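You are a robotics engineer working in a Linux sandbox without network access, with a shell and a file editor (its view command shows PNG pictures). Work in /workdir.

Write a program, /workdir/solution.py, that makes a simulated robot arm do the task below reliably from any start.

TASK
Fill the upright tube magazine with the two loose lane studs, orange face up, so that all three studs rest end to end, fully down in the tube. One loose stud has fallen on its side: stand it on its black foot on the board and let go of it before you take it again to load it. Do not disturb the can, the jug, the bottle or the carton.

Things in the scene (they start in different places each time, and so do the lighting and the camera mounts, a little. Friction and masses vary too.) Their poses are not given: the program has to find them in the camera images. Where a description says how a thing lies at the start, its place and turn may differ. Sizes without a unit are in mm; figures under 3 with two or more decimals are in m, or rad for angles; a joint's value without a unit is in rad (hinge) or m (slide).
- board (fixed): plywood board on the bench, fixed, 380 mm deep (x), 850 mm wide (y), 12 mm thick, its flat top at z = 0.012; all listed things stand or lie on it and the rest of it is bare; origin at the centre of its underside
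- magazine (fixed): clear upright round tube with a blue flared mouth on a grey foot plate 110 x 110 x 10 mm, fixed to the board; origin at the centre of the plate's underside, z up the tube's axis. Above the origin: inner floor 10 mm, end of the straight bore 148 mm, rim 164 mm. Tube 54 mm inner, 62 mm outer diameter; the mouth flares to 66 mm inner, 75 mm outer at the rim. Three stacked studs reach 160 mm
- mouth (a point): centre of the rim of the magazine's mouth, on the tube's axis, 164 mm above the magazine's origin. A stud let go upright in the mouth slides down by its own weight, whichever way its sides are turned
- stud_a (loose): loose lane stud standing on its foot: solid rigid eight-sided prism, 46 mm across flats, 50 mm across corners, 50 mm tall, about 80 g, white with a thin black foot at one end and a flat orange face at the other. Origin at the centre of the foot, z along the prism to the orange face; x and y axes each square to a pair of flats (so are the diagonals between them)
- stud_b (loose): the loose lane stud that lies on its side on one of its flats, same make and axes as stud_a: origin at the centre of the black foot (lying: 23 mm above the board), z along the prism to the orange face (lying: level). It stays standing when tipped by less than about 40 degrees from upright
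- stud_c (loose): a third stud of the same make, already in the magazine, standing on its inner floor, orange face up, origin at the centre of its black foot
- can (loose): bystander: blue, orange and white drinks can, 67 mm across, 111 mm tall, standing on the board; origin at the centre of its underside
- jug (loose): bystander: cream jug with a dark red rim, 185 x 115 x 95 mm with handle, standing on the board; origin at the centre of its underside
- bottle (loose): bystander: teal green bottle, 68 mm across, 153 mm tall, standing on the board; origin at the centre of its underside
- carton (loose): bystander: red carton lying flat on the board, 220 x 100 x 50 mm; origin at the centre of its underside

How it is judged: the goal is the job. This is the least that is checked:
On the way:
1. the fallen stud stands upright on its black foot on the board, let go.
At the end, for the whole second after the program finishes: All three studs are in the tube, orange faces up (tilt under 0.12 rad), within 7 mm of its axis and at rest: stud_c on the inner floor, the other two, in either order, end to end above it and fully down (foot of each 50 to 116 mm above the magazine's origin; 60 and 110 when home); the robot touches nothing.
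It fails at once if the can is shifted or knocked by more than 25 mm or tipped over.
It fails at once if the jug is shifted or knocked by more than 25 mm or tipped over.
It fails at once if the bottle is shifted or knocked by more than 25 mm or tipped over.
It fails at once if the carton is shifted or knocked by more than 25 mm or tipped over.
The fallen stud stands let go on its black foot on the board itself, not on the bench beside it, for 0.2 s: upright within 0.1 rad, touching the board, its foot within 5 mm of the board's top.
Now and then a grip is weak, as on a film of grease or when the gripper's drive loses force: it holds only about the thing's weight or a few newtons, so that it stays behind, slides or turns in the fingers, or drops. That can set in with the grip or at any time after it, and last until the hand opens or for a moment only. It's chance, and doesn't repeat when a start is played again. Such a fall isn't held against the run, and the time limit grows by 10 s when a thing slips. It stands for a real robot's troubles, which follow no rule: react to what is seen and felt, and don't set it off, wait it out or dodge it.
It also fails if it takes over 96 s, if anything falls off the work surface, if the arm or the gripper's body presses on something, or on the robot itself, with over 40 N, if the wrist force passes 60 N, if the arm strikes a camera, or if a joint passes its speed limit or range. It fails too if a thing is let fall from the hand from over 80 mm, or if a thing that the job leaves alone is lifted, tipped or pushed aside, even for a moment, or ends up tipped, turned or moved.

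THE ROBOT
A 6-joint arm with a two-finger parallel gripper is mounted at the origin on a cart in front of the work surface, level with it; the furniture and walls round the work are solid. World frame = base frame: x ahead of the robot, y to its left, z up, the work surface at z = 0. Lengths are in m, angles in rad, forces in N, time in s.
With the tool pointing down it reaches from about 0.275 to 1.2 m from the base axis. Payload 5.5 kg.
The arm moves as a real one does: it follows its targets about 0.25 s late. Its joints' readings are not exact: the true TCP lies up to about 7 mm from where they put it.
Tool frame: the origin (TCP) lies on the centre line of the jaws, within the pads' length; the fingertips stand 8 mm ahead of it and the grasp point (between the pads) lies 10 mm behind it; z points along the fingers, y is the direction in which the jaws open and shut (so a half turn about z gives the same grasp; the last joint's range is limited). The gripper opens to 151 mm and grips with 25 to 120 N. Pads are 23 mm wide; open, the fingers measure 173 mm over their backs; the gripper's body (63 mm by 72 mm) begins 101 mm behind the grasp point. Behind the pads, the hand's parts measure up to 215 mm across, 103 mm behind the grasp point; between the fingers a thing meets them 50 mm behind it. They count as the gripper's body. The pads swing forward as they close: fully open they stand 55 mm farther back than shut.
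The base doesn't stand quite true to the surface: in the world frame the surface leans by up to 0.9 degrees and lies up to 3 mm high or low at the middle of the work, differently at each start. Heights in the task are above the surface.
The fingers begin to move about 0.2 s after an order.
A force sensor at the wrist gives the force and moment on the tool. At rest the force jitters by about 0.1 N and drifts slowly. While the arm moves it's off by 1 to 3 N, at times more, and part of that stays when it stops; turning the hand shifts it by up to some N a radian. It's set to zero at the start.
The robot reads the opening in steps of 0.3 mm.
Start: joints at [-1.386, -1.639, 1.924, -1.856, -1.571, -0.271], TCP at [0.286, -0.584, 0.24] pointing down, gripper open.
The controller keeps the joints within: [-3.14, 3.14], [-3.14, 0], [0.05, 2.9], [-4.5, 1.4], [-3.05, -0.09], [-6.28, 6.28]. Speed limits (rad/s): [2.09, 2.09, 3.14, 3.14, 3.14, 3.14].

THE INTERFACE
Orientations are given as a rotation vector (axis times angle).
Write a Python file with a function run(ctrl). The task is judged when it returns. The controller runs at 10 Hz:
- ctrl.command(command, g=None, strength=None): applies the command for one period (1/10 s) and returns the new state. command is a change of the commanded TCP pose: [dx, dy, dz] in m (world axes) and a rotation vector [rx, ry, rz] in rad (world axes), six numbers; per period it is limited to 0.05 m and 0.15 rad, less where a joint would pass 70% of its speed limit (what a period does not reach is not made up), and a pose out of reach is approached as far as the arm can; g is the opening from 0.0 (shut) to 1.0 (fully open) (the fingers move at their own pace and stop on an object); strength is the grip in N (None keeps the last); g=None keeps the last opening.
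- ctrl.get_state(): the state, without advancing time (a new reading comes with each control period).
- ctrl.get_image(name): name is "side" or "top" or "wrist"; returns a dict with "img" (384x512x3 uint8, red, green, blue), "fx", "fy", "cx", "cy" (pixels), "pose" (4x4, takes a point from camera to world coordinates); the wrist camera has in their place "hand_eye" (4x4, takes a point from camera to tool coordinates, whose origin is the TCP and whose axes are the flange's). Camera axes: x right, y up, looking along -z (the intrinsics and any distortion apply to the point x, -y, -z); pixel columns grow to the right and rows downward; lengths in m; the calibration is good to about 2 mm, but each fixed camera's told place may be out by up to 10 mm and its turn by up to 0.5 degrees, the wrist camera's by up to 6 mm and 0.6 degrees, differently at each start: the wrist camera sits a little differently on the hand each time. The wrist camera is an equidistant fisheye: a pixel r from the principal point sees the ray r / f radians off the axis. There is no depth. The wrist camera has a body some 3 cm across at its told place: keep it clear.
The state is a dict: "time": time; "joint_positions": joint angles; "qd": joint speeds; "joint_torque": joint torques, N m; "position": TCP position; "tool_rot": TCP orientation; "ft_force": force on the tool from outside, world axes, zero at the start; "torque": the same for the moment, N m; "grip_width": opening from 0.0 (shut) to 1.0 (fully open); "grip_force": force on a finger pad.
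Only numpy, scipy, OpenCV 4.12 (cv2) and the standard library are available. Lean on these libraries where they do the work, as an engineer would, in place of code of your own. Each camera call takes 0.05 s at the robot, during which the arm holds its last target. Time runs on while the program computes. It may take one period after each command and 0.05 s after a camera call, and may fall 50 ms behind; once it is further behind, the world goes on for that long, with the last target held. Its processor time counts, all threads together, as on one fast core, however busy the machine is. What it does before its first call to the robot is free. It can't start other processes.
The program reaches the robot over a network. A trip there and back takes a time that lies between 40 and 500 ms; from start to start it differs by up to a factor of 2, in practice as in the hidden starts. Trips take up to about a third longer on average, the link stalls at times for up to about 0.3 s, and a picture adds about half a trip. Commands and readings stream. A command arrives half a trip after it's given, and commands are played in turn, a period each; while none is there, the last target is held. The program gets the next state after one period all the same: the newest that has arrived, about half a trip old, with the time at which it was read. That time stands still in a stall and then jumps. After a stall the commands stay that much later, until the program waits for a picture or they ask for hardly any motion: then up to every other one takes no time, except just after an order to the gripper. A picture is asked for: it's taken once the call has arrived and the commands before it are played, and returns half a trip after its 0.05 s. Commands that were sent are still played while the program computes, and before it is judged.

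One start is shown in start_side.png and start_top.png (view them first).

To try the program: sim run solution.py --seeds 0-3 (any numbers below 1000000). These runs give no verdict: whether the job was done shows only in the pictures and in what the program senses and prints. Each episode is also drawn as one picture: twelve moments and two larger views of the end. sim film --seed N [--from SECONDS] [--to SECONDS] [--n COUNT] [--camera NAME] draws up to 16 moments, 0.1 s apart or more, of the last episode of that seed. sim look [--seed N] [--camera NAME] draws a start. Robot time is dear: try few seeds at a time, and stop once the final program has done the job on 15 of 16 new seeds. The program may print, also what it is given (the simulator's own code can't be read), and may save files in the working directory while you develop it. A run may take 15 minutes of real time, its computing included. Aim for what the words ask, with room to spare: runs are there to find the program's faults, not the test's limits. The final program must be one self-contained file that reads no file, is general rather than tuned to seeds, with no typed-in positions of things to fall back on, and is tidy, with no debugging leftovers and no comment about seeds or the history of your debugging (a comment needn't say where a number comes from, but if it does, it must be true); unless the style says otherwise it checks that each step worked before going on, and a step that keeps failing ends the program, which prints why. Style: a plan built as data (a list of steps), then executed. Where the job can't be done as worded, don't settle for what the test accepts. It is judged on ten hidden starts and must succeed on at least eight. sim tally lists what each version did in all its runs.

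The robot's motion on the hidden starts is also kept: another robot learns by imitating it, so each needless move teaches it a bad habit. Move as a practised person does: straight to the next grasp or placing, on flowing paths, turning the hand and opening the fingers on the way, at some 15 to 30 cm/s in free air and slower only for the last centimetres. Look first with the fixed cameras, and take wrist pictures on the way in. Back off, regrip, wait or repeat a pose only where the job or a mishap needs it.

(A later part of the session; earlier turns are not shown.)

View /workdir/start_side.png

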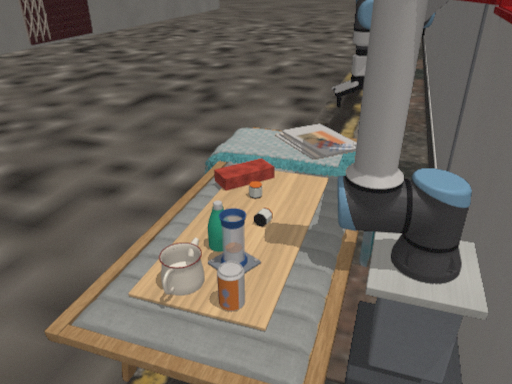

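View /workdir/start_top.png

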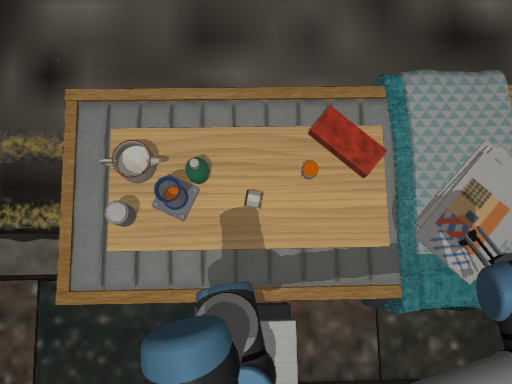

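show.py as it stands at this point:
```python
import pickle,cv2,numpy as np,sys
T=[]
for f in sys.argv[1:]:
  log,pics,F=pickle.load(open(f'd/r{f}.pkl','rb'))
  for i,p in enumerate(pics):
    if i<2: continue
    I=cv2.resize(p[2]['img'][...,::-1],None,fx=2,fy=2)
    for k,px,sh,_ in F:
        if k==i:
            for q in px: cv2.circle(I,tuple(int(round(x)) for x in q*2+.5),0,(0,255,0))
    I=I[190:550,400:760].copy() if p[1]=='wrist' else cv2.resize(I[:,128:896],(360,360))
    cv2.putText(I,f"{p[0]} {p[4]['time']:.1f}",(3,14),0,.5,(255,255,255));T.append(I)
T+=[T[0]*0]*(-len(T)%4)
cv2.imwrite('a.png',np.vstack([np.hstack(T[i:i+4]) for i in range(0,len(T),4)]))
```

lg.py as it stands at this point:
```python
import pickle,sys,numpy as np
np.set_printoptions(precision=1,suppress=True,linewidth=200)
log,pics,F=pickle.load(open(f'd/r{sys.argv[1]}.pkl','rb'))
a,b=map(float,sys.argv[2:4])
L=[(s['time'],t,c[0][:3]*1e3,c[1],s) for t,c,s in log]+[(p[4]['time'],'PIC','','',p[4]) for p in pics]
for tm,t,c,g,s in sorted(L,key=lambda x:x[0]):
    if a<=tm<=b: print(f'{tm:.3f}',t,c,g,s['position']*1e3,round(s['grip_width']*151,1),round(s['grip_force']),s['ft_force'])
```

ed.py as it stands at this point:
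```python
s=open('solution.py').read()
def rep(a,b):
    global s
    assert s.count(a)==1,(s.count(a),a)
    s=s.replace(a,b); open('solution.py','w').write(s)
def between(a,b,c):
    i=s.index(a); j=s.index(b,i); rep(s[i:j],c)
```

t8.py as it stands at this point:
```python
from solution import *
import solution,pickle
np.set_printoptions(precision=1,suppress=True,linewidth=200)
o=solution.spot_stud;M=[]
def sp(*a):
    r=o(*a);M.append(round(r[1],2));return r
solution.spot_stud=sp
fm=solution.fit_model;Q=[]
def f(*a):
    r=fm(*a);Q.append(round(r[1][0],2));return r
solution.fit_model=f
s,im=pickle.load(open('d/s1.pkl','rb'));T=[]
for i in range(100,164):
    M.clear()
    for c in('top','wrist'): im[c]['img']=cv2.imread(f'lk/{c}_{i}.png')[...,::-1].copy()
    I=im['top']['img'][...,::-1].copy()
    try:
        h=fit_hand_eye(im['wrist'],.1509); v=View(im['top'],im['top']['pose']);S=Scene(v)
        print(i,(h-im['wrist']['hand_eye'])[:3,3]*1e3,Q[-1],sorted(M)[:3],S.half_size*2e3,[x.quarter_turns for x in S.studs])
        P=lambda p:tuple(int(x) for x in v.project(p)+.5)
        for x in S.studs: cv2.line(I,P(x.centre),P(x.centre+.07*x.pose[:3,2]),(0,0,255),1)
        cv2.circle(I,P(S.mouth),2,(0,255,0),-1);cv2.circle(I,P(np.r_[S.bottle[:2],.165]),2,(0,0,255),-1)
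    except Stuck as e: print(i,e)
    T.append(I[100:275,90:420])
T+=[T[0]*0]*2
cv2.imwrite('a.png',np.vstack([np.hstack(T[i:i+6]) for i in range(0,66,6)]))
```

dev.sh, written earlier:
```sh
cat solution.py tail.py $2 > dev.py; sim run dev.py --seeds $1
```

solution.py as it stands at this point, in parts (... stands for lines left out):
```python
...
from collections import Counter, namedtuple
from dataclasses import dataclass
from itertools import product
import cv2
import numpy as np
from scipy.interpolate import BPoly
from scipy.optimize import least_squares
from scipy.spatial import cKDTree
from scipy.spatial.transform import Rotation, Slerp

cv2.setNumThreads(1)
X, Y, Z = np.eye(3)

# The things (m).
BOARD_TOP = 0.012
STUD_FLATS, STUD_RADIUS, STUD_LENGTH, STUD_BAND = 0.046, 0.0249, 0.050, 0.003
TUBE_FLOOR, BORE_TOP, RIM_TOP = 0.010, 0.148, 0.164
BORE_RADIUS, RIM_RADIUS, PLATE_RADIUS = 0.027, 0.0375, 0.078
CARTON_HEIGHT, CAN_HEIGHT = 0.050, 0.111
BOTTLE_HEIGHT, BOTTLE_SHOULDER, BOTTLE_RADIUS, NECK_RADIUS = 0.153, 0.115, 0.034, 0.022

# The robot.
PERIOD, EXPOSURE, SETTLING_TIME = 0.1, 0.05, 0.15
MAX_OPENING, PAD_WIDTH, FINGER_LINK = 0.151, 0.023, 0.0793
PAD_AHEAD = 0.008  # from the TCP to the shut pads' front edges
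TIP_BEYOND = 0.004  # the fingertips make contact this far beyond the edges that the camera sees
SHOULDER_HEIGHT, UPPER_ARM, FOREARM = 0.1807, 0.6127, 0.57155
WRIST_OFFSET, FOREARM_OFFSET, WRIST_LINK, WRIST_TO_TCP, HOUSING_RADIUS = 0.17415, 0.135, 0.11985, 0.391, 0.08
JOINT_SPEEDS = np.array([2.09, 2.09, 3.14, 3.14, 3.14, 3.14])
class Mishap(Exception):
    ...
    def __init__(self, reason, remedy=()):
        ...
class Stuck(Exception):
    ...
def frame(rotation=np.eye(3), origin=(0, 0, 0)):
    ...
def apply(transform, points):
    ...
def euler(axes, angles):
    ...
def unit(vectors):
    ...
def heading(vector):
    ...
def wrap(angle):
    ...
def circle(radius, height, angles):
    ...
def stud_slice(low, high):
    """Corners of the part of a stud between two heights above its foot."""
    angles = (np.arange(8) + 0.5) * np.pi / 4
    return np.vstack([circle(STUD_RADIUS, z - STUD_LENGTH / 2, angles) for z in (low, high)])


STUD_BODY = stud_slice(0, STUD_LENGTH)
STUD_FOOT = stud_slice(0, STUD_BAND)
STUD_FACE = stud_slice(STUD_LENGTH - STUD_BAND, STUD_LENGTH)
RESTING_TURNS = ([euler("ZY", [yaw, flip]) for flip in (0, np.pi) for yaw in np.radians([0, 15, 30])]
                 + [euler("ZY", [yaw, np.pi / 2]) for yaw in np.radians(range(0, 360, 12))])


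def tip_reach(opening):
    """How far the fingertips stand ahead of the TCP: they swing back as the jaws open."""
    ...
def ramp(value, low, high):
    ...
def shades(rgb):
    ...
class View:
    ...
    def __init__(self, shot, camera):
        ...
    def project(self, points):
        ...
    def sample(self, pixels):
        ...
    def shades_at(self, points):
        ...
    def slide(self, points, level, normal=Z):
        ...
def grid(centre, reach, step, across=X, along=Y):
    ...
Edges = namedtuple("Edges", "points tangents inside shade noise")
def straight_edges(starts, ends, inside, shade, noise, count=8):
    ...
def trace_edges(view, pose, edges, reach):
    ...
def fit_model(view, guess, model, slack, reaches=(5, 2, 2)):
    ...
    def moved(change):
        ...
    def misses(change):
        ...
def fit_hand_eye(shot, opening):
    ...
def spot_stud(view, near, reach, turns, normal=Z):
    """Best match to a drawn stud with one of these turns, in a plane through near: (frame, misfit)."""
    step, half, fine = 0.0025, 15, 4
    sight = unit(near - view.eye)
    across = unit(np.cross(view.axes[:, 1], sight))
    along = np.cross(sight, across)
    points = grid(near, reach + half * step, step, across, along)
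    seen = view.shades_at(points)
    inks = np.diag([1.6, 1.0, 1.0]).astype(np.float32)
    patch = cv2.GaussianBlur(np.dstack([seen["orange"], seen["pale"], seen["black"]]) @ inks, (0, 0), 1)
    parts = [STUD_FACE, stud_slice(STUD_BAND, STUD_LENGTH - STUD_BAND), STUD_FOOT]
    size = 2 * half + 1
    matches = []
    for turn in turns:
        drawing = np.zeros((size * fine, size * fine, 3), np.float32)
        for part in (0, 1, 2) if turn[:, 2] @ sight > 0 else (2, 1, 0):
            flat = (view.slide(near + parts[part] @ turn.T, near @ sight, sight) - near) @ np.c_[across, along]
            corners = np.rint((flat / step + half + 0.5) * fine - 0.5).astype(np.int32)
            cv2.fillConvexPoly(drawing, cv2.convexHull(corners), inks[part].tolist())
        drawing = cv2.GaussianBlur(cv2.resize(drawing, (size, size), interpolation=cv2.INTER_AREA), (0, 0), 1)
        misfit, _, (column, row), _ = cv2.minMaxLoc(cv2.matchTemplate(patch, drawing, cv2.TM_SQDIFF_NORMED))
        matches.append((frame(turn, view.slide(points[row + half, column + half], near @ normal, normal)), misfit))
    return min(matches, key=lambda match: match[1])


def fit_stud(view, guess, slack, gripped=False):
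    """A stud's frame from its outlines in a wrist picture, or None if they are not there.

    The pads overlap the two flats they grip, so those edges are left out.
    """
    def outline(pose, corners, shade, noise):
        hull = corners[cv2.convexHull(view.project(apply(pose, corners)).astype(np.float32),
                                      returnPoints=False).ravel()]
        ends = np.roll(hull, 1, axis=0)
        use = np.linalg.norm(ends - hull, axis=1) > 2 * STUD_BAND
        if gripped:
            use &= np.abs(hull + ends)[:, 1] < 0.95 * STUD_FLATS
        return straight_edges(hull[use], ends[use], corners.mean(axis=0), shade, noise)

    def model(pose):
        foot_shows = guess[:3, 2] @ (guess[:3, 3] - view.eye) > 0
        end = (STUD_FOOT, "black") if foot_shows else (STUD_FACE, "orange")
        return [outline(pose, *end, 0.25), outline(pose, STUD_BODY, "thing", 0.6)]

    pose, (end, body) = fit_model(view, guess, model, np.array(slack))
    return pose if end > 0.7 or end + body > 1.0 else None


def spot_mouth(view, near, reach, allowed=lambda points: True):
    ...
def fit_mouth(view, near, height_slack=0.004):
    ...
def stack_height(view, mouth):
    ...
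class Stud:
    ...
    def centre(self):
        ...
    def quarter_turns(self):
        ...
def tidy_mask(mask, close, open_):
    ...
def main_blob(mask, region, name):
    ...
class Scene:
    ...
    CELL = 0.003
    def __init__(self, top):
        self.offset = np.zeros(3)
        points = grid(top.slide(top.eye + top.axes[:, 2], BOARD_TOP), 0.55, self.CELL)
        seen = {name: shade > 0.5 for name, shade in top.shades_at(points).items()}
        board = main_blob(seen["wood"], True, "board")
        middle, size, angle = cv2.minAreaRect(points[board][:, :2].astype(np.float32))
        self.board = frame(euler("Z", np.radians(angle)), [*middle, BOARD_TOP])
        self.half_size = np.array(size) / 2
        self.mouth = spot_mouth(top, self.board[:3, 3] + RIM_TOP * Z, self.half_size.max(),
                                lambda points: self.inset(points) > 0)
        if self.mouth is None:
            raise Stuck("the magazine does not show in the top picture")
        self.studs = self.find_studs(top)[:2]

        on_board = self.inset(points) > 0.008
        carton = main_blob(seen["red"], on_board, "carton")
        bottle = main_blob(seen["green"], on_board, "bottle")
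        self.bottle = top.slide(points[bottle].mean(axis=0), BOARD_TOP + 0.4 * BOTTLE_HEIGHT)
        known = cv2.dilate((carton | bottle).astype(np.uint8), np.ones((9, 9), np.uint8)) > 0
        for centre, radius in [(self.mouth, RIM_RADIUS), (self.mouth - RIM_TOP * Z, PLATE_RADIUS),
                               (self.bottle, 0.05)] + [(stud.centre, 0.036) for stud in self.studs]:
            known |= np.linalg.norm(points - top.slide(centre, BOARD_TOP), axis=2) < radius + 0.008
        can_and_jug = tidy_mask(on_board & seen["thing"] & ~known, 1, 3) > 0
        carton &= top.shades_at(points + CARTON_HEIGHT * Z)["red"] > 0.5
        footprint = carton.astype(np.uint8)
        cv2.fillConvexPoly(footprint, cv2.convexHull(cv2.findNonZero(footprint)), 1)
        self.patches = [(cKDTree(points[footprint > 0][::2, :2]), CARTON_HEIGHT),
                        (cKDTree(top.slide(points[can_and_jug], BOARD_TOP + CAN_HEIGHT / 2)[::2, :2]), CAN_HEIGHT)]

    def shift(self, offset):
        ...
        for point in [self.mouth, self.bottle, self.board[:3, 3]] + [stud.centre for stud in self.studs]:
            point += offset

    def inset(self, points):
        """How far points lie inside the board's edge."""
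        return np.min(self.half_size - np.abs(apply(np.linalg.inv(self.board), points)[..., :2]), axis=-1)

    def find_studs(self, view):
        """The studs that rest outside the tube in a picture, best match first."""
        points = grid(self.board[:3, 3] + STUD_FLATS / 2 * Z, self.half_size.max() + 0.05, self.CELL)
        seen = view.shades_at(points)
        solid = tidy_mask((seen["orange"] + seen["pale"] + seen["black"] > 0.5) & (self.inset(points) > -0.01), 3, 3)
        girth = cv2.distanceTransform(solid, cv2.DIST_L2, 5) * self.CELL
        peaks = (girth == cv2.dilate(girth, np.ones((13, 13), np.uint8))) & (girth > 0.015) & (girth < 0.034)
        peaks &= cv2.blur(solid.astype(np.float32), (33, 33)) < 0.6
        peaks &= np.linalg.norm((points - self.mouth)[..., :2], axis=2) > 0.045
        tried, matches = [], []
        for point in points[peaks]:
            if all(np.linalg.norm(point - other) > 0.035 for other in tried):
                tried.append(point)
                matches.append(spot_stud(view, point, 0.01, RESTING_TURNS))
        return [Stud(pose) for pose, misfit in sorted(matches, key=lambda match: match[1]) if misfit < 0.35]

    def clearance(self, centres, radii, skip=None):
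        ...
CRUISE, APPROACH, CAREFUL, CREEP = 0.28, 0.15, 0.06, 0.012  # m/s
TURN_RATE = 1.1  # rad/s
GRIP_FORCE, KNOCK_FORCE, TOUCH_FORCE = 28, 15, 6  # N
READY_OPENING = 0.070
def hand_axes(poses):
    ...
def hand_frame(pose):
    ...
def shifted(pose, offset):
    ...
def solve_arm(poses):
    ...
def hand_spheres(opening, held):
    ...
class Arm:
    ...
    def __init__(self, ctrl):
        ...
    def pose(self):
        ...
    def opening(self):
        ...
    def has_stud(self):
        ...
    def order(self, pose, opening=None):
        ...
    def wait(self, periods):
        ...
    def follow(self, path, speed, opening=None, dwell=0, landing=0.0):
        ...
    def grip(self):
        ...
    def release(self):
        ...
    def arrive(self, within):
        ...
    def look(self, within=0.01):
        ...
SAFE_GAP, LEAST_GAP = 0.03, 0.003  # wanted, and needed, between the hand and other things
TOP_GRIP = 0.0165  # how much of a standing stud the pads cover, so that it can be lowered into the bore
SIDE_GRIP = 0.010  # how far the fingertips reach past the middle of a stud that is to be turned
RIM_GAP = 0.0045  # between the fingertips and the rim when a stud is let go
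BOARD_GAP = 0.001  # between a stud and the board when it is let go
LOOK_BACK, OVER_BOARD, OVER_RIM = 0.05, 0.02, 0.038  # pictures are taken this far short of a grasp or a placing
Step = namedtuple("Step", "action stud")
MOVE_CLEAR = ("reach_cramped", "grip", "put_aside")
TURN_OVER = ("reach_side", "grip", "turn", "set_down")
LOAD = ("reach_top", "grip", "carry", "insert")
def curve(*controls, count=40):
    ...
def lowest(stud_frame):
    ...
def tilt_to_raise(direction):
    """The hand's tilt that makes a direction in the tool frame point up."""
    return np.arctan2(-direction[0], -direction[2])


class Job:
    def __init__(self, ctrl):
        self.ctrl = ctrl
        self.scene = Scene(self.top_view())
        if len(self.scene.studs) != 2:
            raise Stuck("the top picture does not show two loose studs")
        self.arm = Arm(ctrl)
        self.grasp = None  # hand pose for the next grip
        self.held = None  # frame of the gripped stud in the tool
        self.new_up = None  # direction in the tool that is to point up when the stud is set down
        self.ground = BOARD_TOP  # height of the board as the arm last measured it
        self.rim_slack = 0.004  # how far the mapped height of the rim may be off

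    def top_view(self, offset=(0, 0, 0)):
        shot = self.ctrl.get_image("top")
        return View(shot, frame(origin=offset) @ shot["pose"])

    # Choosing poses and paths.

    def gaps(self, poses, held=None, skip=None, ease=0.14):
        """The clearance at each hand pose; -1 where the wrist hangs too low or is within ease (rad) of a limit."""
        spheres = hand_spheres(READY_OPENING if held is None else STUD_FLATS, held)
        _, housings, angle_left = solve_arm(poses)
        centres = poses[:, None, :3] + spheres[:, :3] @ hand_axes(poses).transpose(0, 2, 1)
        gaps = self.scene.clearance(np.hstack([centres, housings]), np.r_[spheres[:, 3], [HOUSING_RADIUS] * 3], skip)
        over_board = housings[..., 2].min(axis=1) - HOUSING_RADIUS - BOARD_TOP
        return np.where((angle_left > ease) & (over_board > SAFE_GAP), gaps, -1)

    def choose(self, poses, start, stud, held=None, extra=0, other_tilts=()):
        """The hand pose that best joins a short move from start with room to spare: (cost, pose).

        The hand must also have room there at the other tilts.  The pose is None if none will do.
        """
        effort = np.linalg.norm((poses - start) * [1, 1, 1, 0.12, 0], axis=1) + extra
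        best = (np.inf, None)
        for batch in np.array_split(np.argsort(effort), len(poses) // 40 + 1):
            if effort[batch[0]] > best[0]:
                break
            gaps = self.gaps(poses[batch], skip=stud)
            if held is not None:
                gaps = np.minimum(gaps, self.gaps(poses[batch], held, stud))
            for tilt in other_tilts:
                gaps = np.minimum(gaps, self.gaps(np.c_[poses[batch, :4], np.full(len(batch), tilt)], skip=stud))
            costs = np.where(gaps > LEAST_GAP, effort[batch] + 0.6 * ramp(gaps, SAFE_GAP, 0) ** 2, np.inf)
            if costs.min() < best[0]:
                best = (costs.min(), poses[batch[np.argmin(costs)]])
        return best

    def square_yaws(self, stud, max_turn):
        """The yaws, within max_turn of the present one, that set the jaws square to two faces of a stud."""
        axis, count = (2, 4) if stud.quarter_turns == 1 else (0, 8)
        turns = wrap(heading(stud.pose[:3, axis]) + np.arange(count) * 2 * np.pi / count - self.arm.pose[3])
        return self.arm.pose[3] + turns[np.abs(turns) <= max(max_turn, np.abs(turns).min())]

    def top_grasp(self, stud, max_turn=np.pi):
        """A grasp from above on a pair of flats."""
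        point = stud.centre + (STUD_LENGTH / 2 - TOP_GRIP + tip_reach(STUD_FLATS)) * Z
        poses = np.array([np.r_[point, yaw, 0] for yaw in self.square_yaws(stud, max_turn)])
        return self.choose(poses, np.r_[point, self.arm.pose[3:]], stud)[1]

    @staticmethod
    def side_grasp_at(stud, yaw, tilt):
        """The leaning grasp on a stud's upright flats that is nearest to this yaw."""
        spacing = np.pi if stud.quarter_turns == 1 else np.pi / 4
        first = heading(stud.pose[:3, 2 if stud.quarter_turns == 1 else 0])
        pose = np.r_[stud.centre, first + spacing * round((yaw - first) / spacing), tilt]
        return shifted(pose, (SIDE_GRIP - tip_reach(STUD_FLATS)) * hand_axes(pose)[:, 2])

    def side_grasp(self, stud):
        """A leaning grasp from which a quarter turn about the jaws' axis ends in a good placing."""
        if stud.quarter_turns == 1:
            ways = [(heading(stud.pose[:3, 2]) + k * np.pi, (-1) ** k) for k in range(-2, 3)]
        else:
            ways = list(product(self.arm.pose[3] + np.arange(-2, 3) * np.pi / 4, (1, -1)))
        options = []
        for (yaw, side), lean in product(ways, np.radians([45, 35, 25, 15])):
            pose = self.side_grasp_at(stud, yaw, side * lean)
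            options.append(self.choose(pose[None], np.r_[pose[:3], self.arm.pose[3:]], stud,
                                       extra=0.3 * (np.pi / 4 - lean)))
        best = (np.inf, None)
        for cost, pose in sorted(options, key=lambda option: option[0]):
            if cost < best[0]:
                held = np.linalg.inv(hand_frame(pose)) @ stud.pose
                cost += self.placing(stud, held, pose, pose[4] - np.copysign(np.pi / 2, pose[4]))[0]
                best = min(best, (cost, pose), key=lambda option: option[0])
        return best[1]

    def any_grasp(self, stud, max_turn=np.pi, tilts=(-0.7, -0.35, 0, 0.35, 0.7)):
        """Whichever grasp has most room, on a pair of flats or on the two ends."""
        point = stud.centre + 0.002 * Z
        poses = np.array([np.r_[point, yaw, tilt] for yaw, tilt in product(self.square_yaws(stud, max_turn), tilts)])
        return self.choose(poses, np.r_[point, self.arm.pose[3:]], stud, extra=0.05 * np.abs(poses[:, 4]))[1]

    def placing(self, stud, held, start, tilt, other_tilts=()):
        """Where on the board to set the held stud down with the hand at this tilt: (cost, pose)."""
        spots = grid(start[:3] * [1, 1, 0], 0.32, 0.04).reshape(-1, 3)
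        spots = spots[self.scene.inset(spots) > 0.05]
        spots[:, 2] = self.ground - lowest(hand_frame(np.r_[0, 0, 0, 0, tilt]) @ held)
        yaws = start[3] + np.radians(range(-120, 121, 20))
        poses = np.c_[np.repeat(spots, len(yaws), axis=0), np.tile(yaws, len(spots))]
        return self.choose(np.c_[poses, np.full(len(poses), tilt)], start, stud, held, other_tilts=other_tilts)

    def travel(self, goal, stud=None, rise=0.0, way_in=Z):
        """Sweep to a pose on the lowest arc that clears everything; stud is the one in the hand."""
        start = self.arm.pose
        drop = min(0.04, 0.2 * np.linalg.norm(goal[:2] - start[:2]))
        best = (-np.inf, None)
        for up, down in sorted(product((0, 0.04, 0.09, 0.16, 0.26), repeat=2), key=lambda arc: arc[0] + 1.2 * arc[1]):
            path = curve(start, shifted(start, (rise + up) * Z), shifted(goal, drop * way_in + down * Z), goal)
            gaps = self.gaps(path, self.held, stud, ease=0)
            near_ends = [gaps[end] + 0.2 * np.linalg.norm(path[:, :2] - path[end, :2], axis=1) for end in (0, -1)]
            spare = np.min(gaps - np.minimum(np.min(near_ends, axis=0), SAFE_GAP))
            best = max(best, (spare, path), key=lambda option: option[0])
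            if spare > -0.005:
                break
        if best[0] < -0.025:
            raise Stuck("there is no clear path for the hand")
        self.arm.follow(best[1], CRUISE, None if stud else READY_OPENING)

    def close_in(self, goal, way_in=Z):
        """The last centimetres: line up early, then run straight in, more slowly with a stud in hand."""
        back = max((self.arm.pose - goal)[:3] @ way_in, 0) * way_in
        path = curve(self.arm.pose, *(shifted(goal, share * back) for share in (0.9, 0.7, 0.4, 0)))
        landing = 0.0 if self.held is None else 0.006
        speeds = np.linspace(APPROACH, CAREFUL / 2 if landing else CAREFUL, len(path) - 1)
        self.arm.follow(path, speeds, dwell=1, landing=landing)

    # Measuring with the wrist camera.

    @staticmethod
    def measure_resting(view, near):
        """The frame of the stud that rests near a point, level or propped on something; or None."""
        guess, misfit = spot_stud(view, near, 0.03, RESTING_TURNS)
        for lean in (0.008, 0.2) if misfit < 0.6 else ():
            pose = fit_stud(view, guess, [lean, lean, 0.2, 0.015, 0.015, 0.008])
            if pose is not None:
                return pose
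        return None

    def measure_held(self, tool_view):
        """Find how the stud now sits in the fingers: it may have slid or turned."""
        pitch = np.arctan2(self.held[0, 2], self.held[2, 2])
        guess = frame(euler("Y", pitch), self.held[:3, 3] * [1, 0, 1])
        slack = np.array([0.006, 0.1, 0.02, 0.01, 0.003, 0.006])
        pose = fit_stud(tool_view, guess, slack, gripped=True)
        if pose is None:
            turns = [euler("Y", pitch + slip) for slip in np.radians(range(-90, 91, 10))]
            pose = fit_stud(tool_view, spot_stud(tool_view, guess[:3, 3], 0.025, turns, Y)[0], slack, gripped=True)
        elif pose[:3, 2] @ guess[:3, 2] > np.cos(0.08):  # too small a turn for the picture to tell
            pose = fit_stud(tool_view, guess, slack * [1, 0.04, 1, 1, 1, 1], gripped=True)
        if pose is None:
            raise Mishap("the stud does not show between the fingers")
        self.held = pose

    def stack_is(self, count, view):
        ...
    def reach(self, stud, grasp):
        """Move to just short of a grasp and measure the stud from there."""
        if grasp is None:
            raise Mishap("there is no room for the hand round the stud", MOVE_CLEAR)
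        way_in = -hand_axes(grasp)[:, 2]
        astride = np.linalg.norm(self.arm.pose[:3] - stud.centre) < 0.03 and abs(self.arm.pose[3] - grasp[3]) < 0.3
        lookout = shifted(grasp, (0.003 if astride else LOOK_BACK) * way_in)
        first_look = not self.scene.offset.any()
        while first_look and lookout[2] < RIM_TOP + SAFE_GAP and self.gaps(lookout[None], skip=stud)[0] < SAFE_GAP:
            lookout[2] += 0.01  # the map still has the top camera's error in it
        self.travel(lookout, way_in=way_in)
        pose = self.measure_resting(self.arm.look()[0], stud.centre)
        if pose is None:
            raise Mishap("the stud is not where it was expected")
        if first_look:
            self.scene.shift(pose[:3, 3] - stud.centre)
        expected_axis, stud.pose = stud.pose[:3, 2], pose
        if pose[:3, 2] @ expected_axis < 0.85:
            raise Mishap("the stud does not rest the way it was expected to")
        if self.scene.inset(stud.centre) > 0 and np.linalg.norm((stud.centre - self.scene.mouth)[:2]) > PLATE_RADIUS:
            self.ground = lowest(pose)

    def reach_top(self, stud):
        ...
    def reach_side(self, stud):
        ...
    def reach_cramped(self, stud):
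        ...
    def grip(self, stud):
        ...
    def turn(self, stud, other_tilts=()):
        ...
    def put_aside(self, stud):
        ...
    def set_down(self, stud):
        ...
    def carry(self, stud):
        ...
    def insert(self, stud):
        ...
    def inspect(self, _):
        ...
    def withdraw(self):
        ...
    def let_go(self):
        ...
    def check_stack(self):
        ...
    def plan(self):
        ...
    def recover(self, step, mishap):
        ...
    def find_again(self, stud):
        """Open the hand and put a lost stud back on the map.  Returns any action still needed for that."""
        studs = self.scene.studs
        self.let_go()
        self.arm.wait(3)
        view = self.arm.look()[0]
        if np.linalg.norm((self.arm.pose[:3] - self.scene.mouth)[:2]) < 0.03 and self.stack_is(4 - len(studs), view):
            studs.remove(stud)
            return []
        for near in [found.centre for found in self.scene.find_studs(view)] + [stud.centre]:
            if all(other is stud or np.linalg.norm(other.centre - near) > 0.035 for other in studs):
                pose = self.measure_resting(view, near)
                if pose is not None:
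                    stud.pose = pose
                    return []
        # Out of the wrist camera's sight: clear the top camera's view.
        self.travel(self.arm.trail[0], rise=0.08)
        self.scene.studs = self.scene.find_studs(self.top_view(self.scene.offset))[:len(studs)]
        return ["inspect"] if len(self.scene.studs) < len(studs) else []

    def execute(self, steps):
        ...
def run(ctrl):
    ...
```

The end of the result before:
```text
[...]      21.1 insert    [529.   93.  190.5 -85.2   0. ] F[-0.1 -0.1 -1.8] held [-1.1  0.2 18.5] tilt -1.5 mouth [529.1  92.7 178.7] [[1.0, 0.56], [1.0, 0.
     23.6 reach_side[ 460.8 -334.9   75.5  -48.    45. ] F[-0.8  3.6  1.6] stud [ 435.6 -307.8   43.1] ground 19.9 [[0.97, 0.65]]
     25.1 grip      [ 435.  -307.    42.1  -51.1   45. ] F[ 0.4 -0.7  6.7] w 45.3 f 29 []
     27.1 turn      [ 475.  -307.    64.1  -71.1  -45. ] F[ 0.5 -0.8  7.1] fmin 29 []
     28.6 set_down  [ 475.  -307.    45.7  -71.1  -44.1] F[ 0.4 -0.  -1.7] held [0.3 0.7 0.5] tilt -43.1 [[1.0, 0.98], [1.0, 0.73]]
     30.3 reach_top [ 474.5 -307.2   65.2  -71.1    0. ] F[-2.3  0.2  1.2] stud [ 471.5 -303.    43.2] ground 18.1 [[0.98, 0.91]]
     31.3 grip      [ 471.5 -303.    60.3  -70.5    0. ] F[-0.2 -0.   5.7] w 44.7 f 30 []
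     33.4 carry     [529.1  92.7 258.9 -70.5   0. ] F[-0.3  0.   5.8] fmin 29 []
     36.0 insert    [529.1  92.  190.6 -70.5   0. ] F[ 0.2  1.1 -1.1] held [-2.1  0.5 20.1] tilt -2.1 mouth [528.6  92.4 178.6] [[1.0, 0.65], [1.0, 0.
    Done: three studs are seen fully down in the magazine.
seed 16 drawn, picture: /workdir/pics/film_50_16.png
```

```bash
cd /workdir; ls -t d/r*.pkl | head -5; A=($(ls -t d/r*.pkl | head -5 | tr -dc '0-9\n')); python3 show.py ${A[1]}; python3 lg.py ${A[4]} 13.3 15.7
python3 - <<'E'
from ed import *
rep('0.6 * ramp(gaps, SAFE_GAP, 0) ** 2','ramp(gaps, SAFE_GAP, 0) ** 3')
rep('''                    stud.pose = pose
                    return []''','''                    # From afar the board's height tells the distance better than the stud's size does.
                    stud.pose = frame(pose[:3, :3], view.slide(pose[:3, 3], self.ground + STUD_FLATS / 2))
                    return []''')
E
cat > inj2.py <<'E'
_mr=Job.measure_resting
Job.measure_resting=staticmethod(lambda v,n: None if TAP.tag=='carry' else _mr(v,n))
E
sed "s/@T/carry/;s/@K/9/" inj.tpl >> inj2.py; bash dev.sh 17 inj2.py | cut -c1-150| grep -v " grip "
```

View /workdir/a.png

```text
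d/r50059.pkl
d/r90574.pkl
d/r65149.pkl
d/r5345.pkl
d/r43832.pkl
13.308 grip [0. 0. 0.] None [ 619.7 -206.    30.9] 45.0 29 [-1.9  0.1  7.8]
13.417 grip [0. 0. 0.] None [ 619.7 -206.    30.9] 45.0 29 [-2.7  0.5  8.8]
13.517 turn [-0.   0.   3.5] None [ 619.6 -206.    30.7] 45.5 13 [ 0.  -0.2  1. ]
13.617 turn [-0.4 -0.  10.6] None [ 619.4 -205.8   30.9] 45.8 6 [-0.3  0.1 -0.7]
13.717 turn [-1.4  0.  13.6] None [ 619.2 -205.7   33.2] 45.8 6 [ 0.2 -0.  -0.6]
13.817 turn [-2.1  0.   9. ] None [ 619.  -205.9   39.3] 45.8 5 [ 0.3 -0.8 -1.5]
13.917 turn [-2.2 -0.   5.6] None [ 618.2 -206.1   48. ] 44.1 35 [ 1.6  0.3 -0.4]
14.017 turn [-2.2  0.   3.4] None [ 616.9 -206.1   56.7] 44.1 35 [ 0.7  0.1 -0.6]
14.108 turn [-2.2  0.   2.1] None [ 615.1 -206.    63.1] 44.1 35 [-0.4 -1.3 -0.3]
14.217 turn [-2.2  0.   1.1] None [ 612.6 -205.8   68.4] 44.1 35 [-1.  -1.4 -0.3]
14.308 turn [-2.2 -0.   0.4] None [ 610.4 -205.7   71.5] 44.1 35 [ 0.  -0.7 -0.6]
14.417 turn [-2.2 -0.  -0.2] None [ 607.6 -205.7   73.8] 44.1 35 [-0.1  0.2 -1.3]
14.508 turn [-2.2  0.  -0.7] None [ 605.3 -205.8   74.9] 44.1 35 [ 0.9 -0.   0.3]
14.617 turn [-2.2 -0.  -1.1] None [ 602.2 -206.    75.2] 44.1 35 [0.1 0.4 0.8]
14.708 turn [-2.2 -0.  -1.5] None [ 599.7 -206.1   75.2] 44.1 35 [-0.6  0.6 -0.4]
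14.817 turn [-2.2  0.  -1.9] None [ 596.7 -206.2   74.6] 44.1 35 [ 0.1 -0.4 -0.9]
14.917 turn [-2.2  0.  -2.2] None [ 593.8 -206.2   73.6] 44.1 35 [ 1.   0.5 -0.3]
15.017 turn [-2.2 -0.  -2.5] None [ 591.2 -206.1   72.3] 44.1 35 [ 0.3  1.5 -0.3]
15.117 turn [-2.2  0.  -2.8] None [ 588.7 -206.    70.6] 44.1 35 [-0.8 -0.7 -0.8]
15.217 turn [-2.2 -0.  -3.2] None [ 586.6 -205.8   68.5] 44.1 35 [-0.2  1.1 -0.9]
15.308 turn [-2.1  0.  -3.4] None [ 584.9 -205.7   66.2] 44.1 35 [-0.6  0.7 -0.7]
15.417 turn [-1.5  0.  -2.9] None [ 583.1 -205.5   63.1] 44.1 35 [-0.6  0.6  0.2]
15.517 turn [-0.9 -0.  -2.3] None [ 581.7 -205.5   60. ] 44.1 35 [-0.7  1.1 -0.6]
15.617 turn [-0.3  0.  -1.6] None [ 580.6 -205.5   57.4] 44.1 35 [ 0.6  1.5 -0.5]
seed 17: ran (19.32 s, 0.83 s of it while the program computed)
  peaks (forces smoothed over 0.04 s; joint_speed as a share of its limit): {'wrist_N': 15.08, 'joint_speed': 0.28}
  printed:
      3.7 reach_top [440.9 -25.8 102.1 -45.    0. ] F[ 1.4  3.7 -0.2] stud [452.7 -32.8  37.3] ground 12.2 [[1.0, 0.93]]
      7.0 carry     [662.5 125.9 258.8 -48.1   0. ] F[-5.3  2.2 14.2] fmin 0 []
    7.0 s, carry: the stud slipped out of the fingers
       stack 54
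       stack 57
       stack 58
       stack 58
       stack 58
       stack 58
    Stopped: the tube does not show 2 studs fully down with an orange face on top.
    d/r8298.pkl
seed 17 drawn, picture: /workdir/pics/film_51_17.png
1 run
```

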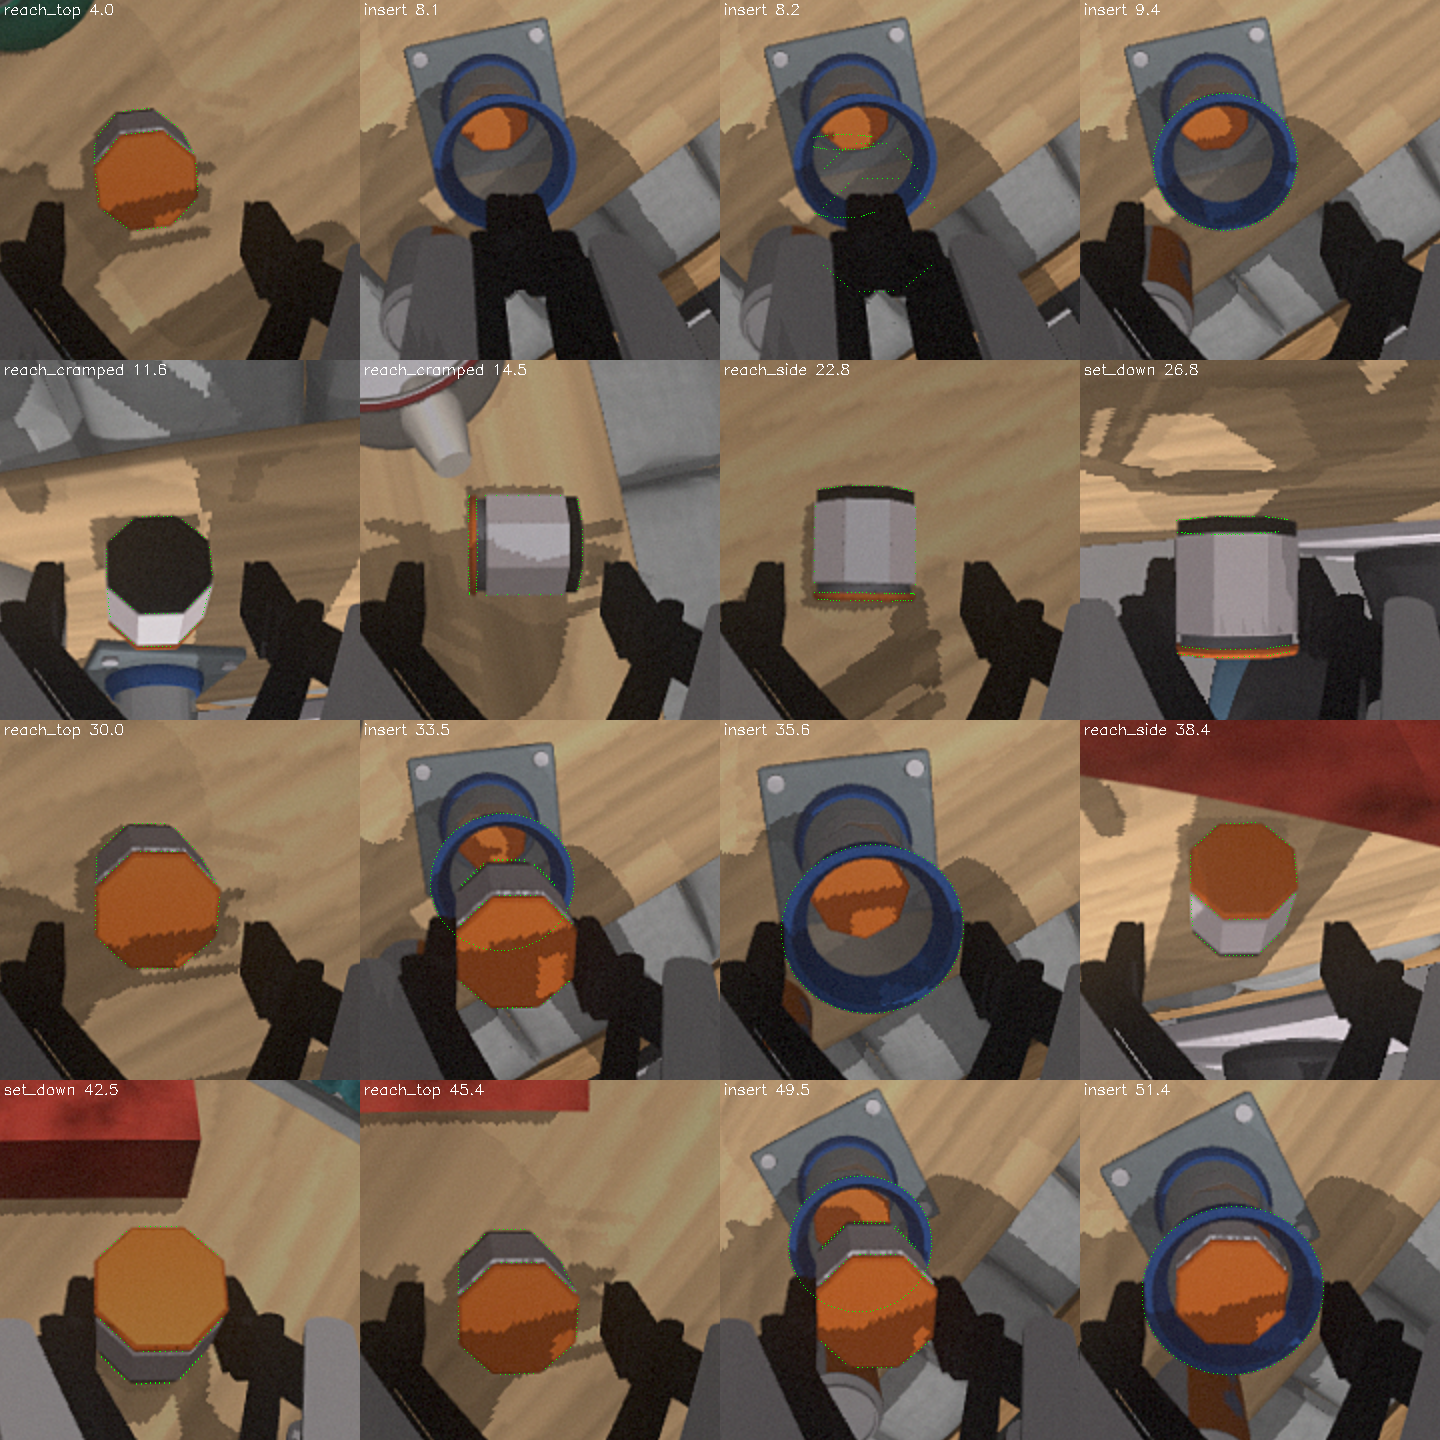

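```bash
cd /workdir; python3 - <<'E'
import pickle,cv2,numpy as np
log,pics,F=pickle.load(open('d/r8298.pkl','rb'))
print([(p[1],p[4]['time']) for p in pics])
cv2.imwrite('a.png',np.hstack([cv2.resize(p[2]['img'][...,::-1],None,fx=2,fy=2) for p in pics[3:5]]))
E
```

View /workdir/a.png

```text
[('top', 0.125), ('wrist', 0.6083), ('wrist', 3.6833), ('wrist', 8.325), ('top', 12.3167), ('wrist', 16.2667), ('wrist', 16.625), ('wrist', 17.0), ('wrist', 17.3667), ('wrist', 17.7333)]
```

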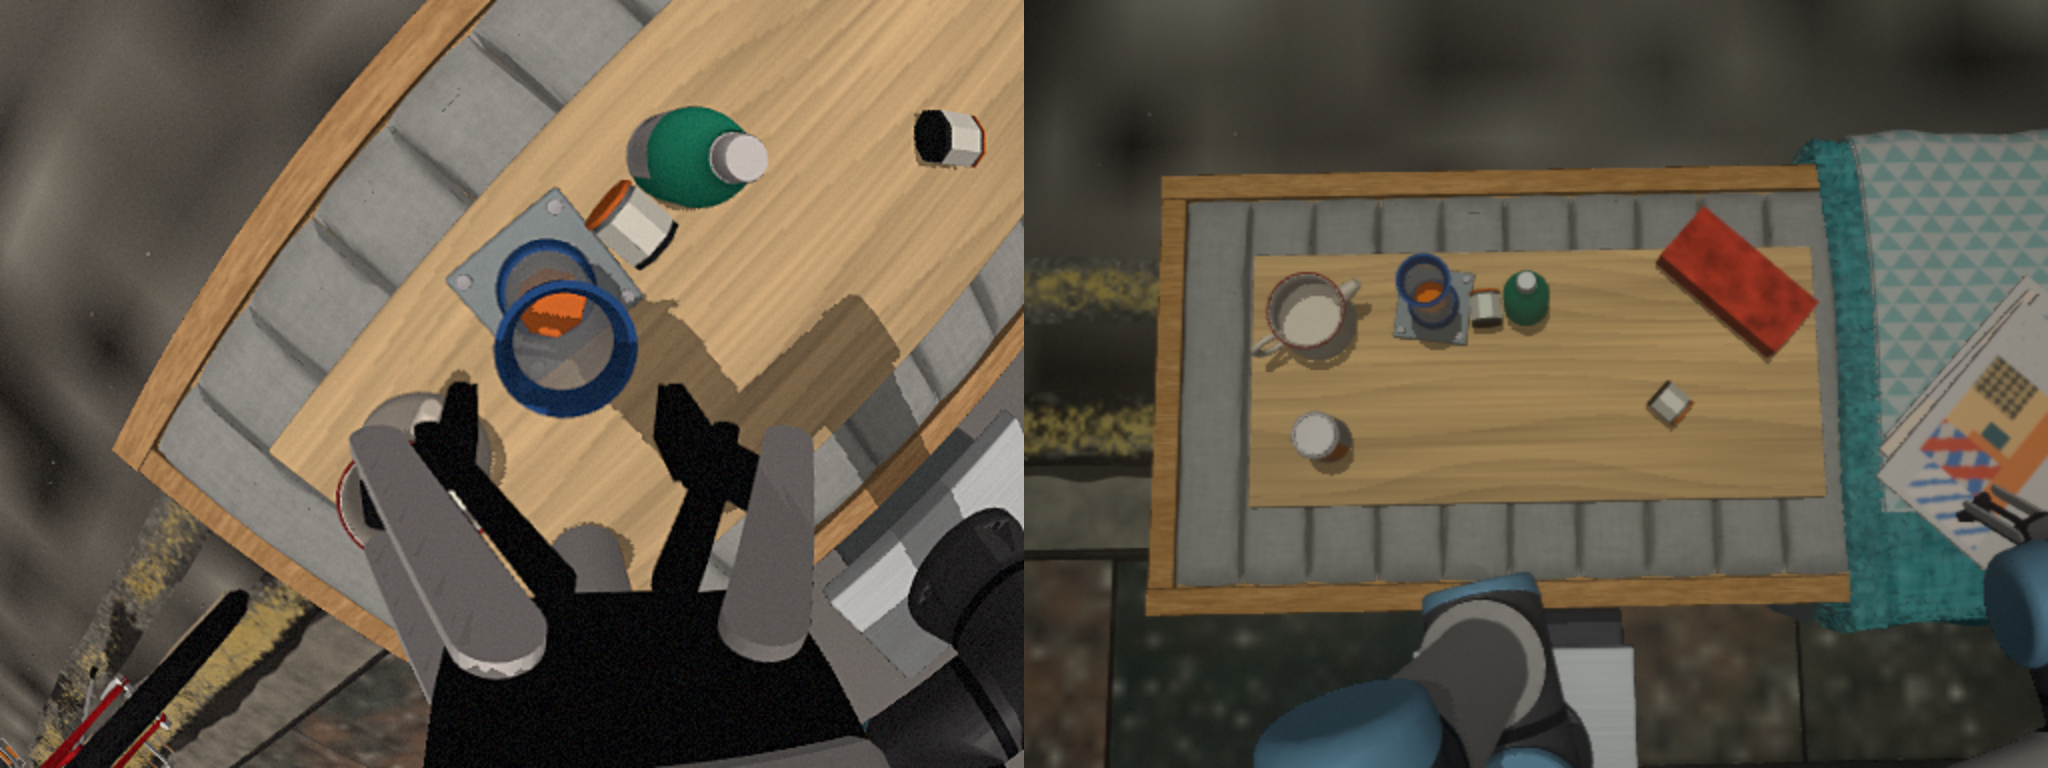

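```bash
cd /workdir; python3 - <<'E'
from ed import *
rep('''    def find_studs(self, view):
        """The studs that rest outside the tube in a picture, best match first."""''','''    def refind_studs(self, top):
        """Find the studs in a new top picture, in which whatever is as it was is painted over as bare board."""
        changed = np.linalg.norm(cv2.blur(top.rgb - self.first_picture, (2, 2)), axis=2) > 22
        top.rgb[tidy_mask(changed, 5, 5) == 0] = self.wood_colour
        return self.find_studs(top, beyond_edge=0.12)

    def find_studs(self, view, beyond_edge=0.01):
        """The studs that rest outside the tube in a picture, best match first."""''')
rep('self.half_size.max() + 0.05, self.CELL)','self.half_size.max() + beyond_edge + 0.04, self.CELL)')
rep('''        solid = tidy_mask((seen["orange"] + seen["pale"] + seen["black"] > 0.5) & (self.inset(points) > -0.01), 3, 3)
''','''        solid = seen["orange"] + seen["pale"] + seen["black"] > 0.5
        solid = tidy_mask(solid & (self.inset(points) > -beyond_edge), 3, 3)
''')
rep('''        self.studs = self.find_studs(top)[:2]
''','''        self.studs = self.find_studs(top)[:2]
        self.wood_colour = np.median(top.sample(top.project(points))[board], axis=0)
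        self.first_picture = top.rgb.copy()
        for stud in self.studs:
            outline = cv2.convexHull(np.rint(top.project(apply(stud.pose, 1.2 * STUD_BODY))).astype(np.int32))
            cv2.fillConvexPoly(self.first_picture, outline, self.wood_colour.tolist())
''')
rep('STUD_LENGTH, STUD_BAND = 0.046, 0.0249, 0.050, 0.003','STUD_LENGTH = 0.046, 0.0249, 0.050\nFOOT_BAND, FACE_BAND = 0.005, 0.003  # how far the black and the orange reach along the sides')
rep('stud_slice(0, STUD_BAND)','stud_slice(0, FOOT_BAND)')
rep('stud_slice(STUD_LENGTH - STUD_BAND,','stud_slice(STUD_LENGTH - FACE_BAND,')
rep('stud_slice(STUD_BAND, STUD_LENGTH - STUD_BAND)','stud_slice(FOOT_BAND, STUD_LENGTH - FACE_BAND)')
rep('2 * STUD_BAND','2 * FOOT_BAND')
rep('slack, gripped=False):','slack, gripped=False, need=0.7):')
rep('if end > 0.7 or','if end > need or')
rep('''    The pads overlap''','''    need is the share of the nearer end's outline that must show.
    The pads overlap''')
rep('''        if pose is None:
            raise Mishap("the stud does not show between''','''        if pose is None and self.arm.has_stud:  # the can's orange behind the stud can hide its far edges
            pose = fit_stud(tool_view, guess, firm, gripped=True, need=0.45)
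        if pose is None:
            raise Mishap("the stud does not show between''')
rep('slack * [1, 0.04, 1, 1, 1, 1], gripped','firm, gripped')
rep('0.01, 0.003, 0.006])\n','0.01, 0.003, 0.006])\n        firm = slack * [1, 0.04, 1, 1, 1, 1]\n')
between('    def measure_resting','    def measure_held','''    def measure_resting(view, expected):
        """The frame of the stud that rests near an expected frame, level or propped on something; or None."""
        spotted, misfit = spot_stud(view, expected[:3, 3], 0.03, RESTING_TURNS)
        for guess, lean in product([spotted, expected] if misfit < 0.6 else [expected], (0.008, 0.2)):
            pose = fit_stud(view, guess, [lean, lean, 0.2, 0.015, 0.015, 0.008])
            if pose is not None:
                return pose
        return None

''')
rep('self.arm.look()[0], stud.centre)','self.arm.look()[0], stud.pose)')
rep('''        for near in [found.centre for found in self.scene.find_studs(view)] + [stud.centre]:
            if all(other is stud or np.linalg.norm(other.centre - near) > 0.035 for other in studs):
                pose = self.measure_resting(view, near)''','''        for found in self.scene.find_studs(view) + [stud]:
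            if all(other is stud or np.linalg.norm(other.centre - found.centre) > 0.035 for other in studs):
                pose = self.measure_resting(view, found.pose)''')
rep('''        self.scene.studs = self.scene.find_studs(''','''        self.arm.arrive(0.003)
        self.scene.studs = self.scene.refind_studs(''')
rep("# Out of the wrist camera's sight: clear the top camera's view.","# Out of the wrist camera's sight: go back to where the arm stood in the first top picture.")
E
python3 - <<'E'
import pickle
from solution import *
log,pics,F=pickle.load(open('d/r8298.pkl','rb'));H=fit_hand_eye(pics[1][2],.1509)
S=Scene(View(pics[0][2],pics[0][2]['pose']));p=pics[3]
v=View(p[2],frame(Rotation.from_rotvec(p[4]['tool_rot']).as_matrix(),p[4]['position'])@H)
for L in (S.find_studs(v),S.refind_studs(View(pics[4][2],pics[4][2]['pose']))): print([(x.centre.round(3),x.pose[:3,2].round(1)) for x in L])
E
python3 t8.py | awk '{print $NF, $(NF-1)}' | sort | uniq -c;  python3 t8.py | grep -E ", 0\.(1[5-9]|[23][0-9]?)[],]"; python3 t9.py | grep there
bash dev.sh 17-18 inj2.py | cut -c1-150| grep -v " grip "; sim tally | tail -8
```

```text
[(array([ 0.499, -0.225,  0.035]), array([-0.7, -0.7,  0. ])), (array([0.647, 0.044, 0.035]), array([1., 0., 0.]))]
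[(array([0.635, 0.052, 0.035]), array([1., 0., 0.])), (array([ 0.491, -0.215,  0.035]), array([-0.7, -0.7,  0. ]))]
     64 1] [0,
122 [ 2.9 -2.3 -2.5] 0.94 [0.03, 0.28, 0.77] [846. 375.] [0, 1]
143 [ 2.6 -1.2 -3. ] 0.91 [0.03, 0.16, 0.58] [828. 369.] [0, 1]
151 [2.2 2.4 3.7] 0.97 [0.03, 0.24, 0.55] [841.6 375.4] [0, 1]
121 23/0 G16 26/31 8/56 G22 there is no clear path for the hand
123 98/0 G96 28/7 there is no room for the hand round the stud
seed 17: ran (9.53 s, 0.34 s of it while the program computed)
  peaks (forces smoothed over 0.04 s; joint_speed as a share of its limit): {'wrist_N': 13.35, 'joint_speed': 0.28}
  printed:
      3.7 reach_top [440.9 -25.8 102.1 -45.    0. ] F[ 2.6 -2.3  1.9] stud [452.7 -33.   37.7] ground 12.5 [[1.0, 0.91]]
      5.9 carry     [501.5   3.9 168.2 -47.9   0. ] F[0.3 0.5 3.3] fmin 0 []
    5.9 s, carry: the stud slipped out of the fingers
    Stopped: the fingers do not open.
    d/r8298.pkl
seed 18: ran (52.1 s, 0.81 s of it while the program computed)
  peaks (forces smoothed over 0.04 s; joint_speed as a share of its limit): {'wrist_N': 14.81, 'joint_speed': 0.48}
  printed:
      4.2 reach_top [552.8  46.6 102.1 -75.    0. ] F[ 1.2 -1.8  1.2] stud [551.   38.3  39.1] ground 13.7 [[1.0, 0.9]]
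      7.4 carry     [616.6 169.4 257.9 -84.2   0. ] F[-5.2  0.7 13.9] fmin 0 []
    7.4 s, carry: the stud slipped out of the fingers
       stack 53
     15.3 reach_side[ 491.1 -290.8   73.4 -132.    45. ] F[-1.9 -2.3 -2.2] stud [ 515.9 -267.8   37.7] ground 14.2 [[1.0, 0.9]]
     18.7 turn      [ 516.5 -267.    58.6 -129.5  -45. ] F[-3.9 -0.3 11. ] fmin 28 []
     20.1 set_down  [ 516.5 -267.    40.9 -129.5  -44.4] F[-0.2  0.3 -2. ] held [-0.6  0.5 -0.3] tilt -44.6 [[1.0, 0.96], [1.0, 0.98]]
     21.7 reach_top [ 516.4 -266.2   59.7 -128.7    0. ] F[-1.1 -1.5  1.4] stud [ 517.8 -264.8   38.9] ground 13.5 [[1.0, 0.96]]
     25.0 carry     [ 618.3  172.2  259.2 -128.5    0. ] F[-0.8  0.2  5.9] fmin 30 []
       stack 115
     27.5 insert    [ 619.1  171.9  191.3 -128.5    0. ] F[-0.8 -0.8 -1.5] held [ 0.5 -0.  17. ] tilt 0.4 mouth [619.6 171.8 180.5] [[1.0, 0.35], [1.0
     27.5 reach_side[ 619.1  171.9  191.3 -128.5    0. ] F[-0.1 -0.1 -0. ] stud [580.6  50.3  39.1] ground 13.5 []
    27.5 s, reach_side: there is no room for the hand round the stud
     29.7 reach_cramped[ 580.6   50.3   91.1 -198.     0. ] F[-1.4 -2.3 -2.1] stud [584.3  49.6  39.4] ground 15.8 [[1.0, 0.97]]
     32.3 turn      [ 504.3   49.6   61.4 -237.5    0. ] F[-2.4 -1.1  8.9] fmin 29 []
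     35.1 put_aside [ 504.3   49.6   41.4 -237.5    0. ] F[-2.4 -1.1  8.9]  []
     37.6 reach_side[ 487.    38.5   83.4 -147.5   25. ] F[ 0.6 -2.1 -0.4] stud [505.5  51.2  37.5] ground 14.2 [[1.0, 1.0]]
     41.3 turn      [ 426.   -28.5   58.9 -207.9  -65. ] F[-3.2 -0.1  8.9] fmin 29 []
     42.8 set_down  [ 426.   -28.5   41.1 -207.9  -65.4] F[ 0.2 -0.3 -2.1] held [-0.9  0.4  0.1] tilt -65.2 [[1.0, 0.58], [1.0, 0.62]]
     44.7 reach_top [ 426.4  -28.3   59.4 -207.9    0. ] F[ 1.1 -0.7 -1. ] stud [429.5 -31.2  37.9] ground 12.4 [[1.0, 0.86]]
     47.5 carry     [ 619.6  171.8  261.1 -208.2    0. ] F[-3.   1.1  9. ] fmin 29 []
       stack 159
     50.1 insert    [ 619.6  170.3  191.7 -208.2    0. ] F[ 1.9  1.5 -0.1] held [ 0.   0.1 17.6] tilt -0.8 mouth [620.3 170.2 180.7] [[1.0, 0.1], [1.0
    Done: three studs are seen fully down in the magazine.
    d/r48547.pkl
seed 17 drawn, picture: /workdir/pics/film_53_17.png
seed 18 drawn, picture: /workdir/pics/film_53_18.png
2 run
version 15, dev.py: 1 runs, on seeds 0; peak wrist force 1 N, highest fall 0 mm, largest shift of a thing to be left alone 0 mm
version 16, dev.py: 2 runs, on seeds 124,148; peak wrist force 16 N, highest fall 46 mm, largest shift of a thing to be left alone 0 mm
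version 17, dev.py: 1 runs, on seeds 14; peak wrist force 14 N, highest fall 94 mm, largest shift of a thing to be left alone 0 mm
version 18, dev.py: 1 runs, on seeds 15; peak wrist force 11 N, highest fall 128 mm, largest shift of a thing to be left alone 0 mm
version 19, dev.py: 1 runs, on seeds 16; peak wrist force 14 N, highest fall 110 mm, largest shift of a thing to be left alone 0 mm
version 20, dev.py: 1 runs, on seeds 17; peak wrist force 15 N, highest fall 108 mm, largest shift of a thing to be left alone 0 mm
version 21, dev.py: 2 runs, on seeds 17-18; peak wrist force 15 N, highest fall 107 mm, largest shift of a thing to be left alone 0 mm
The program as it stands hasn't run.
```

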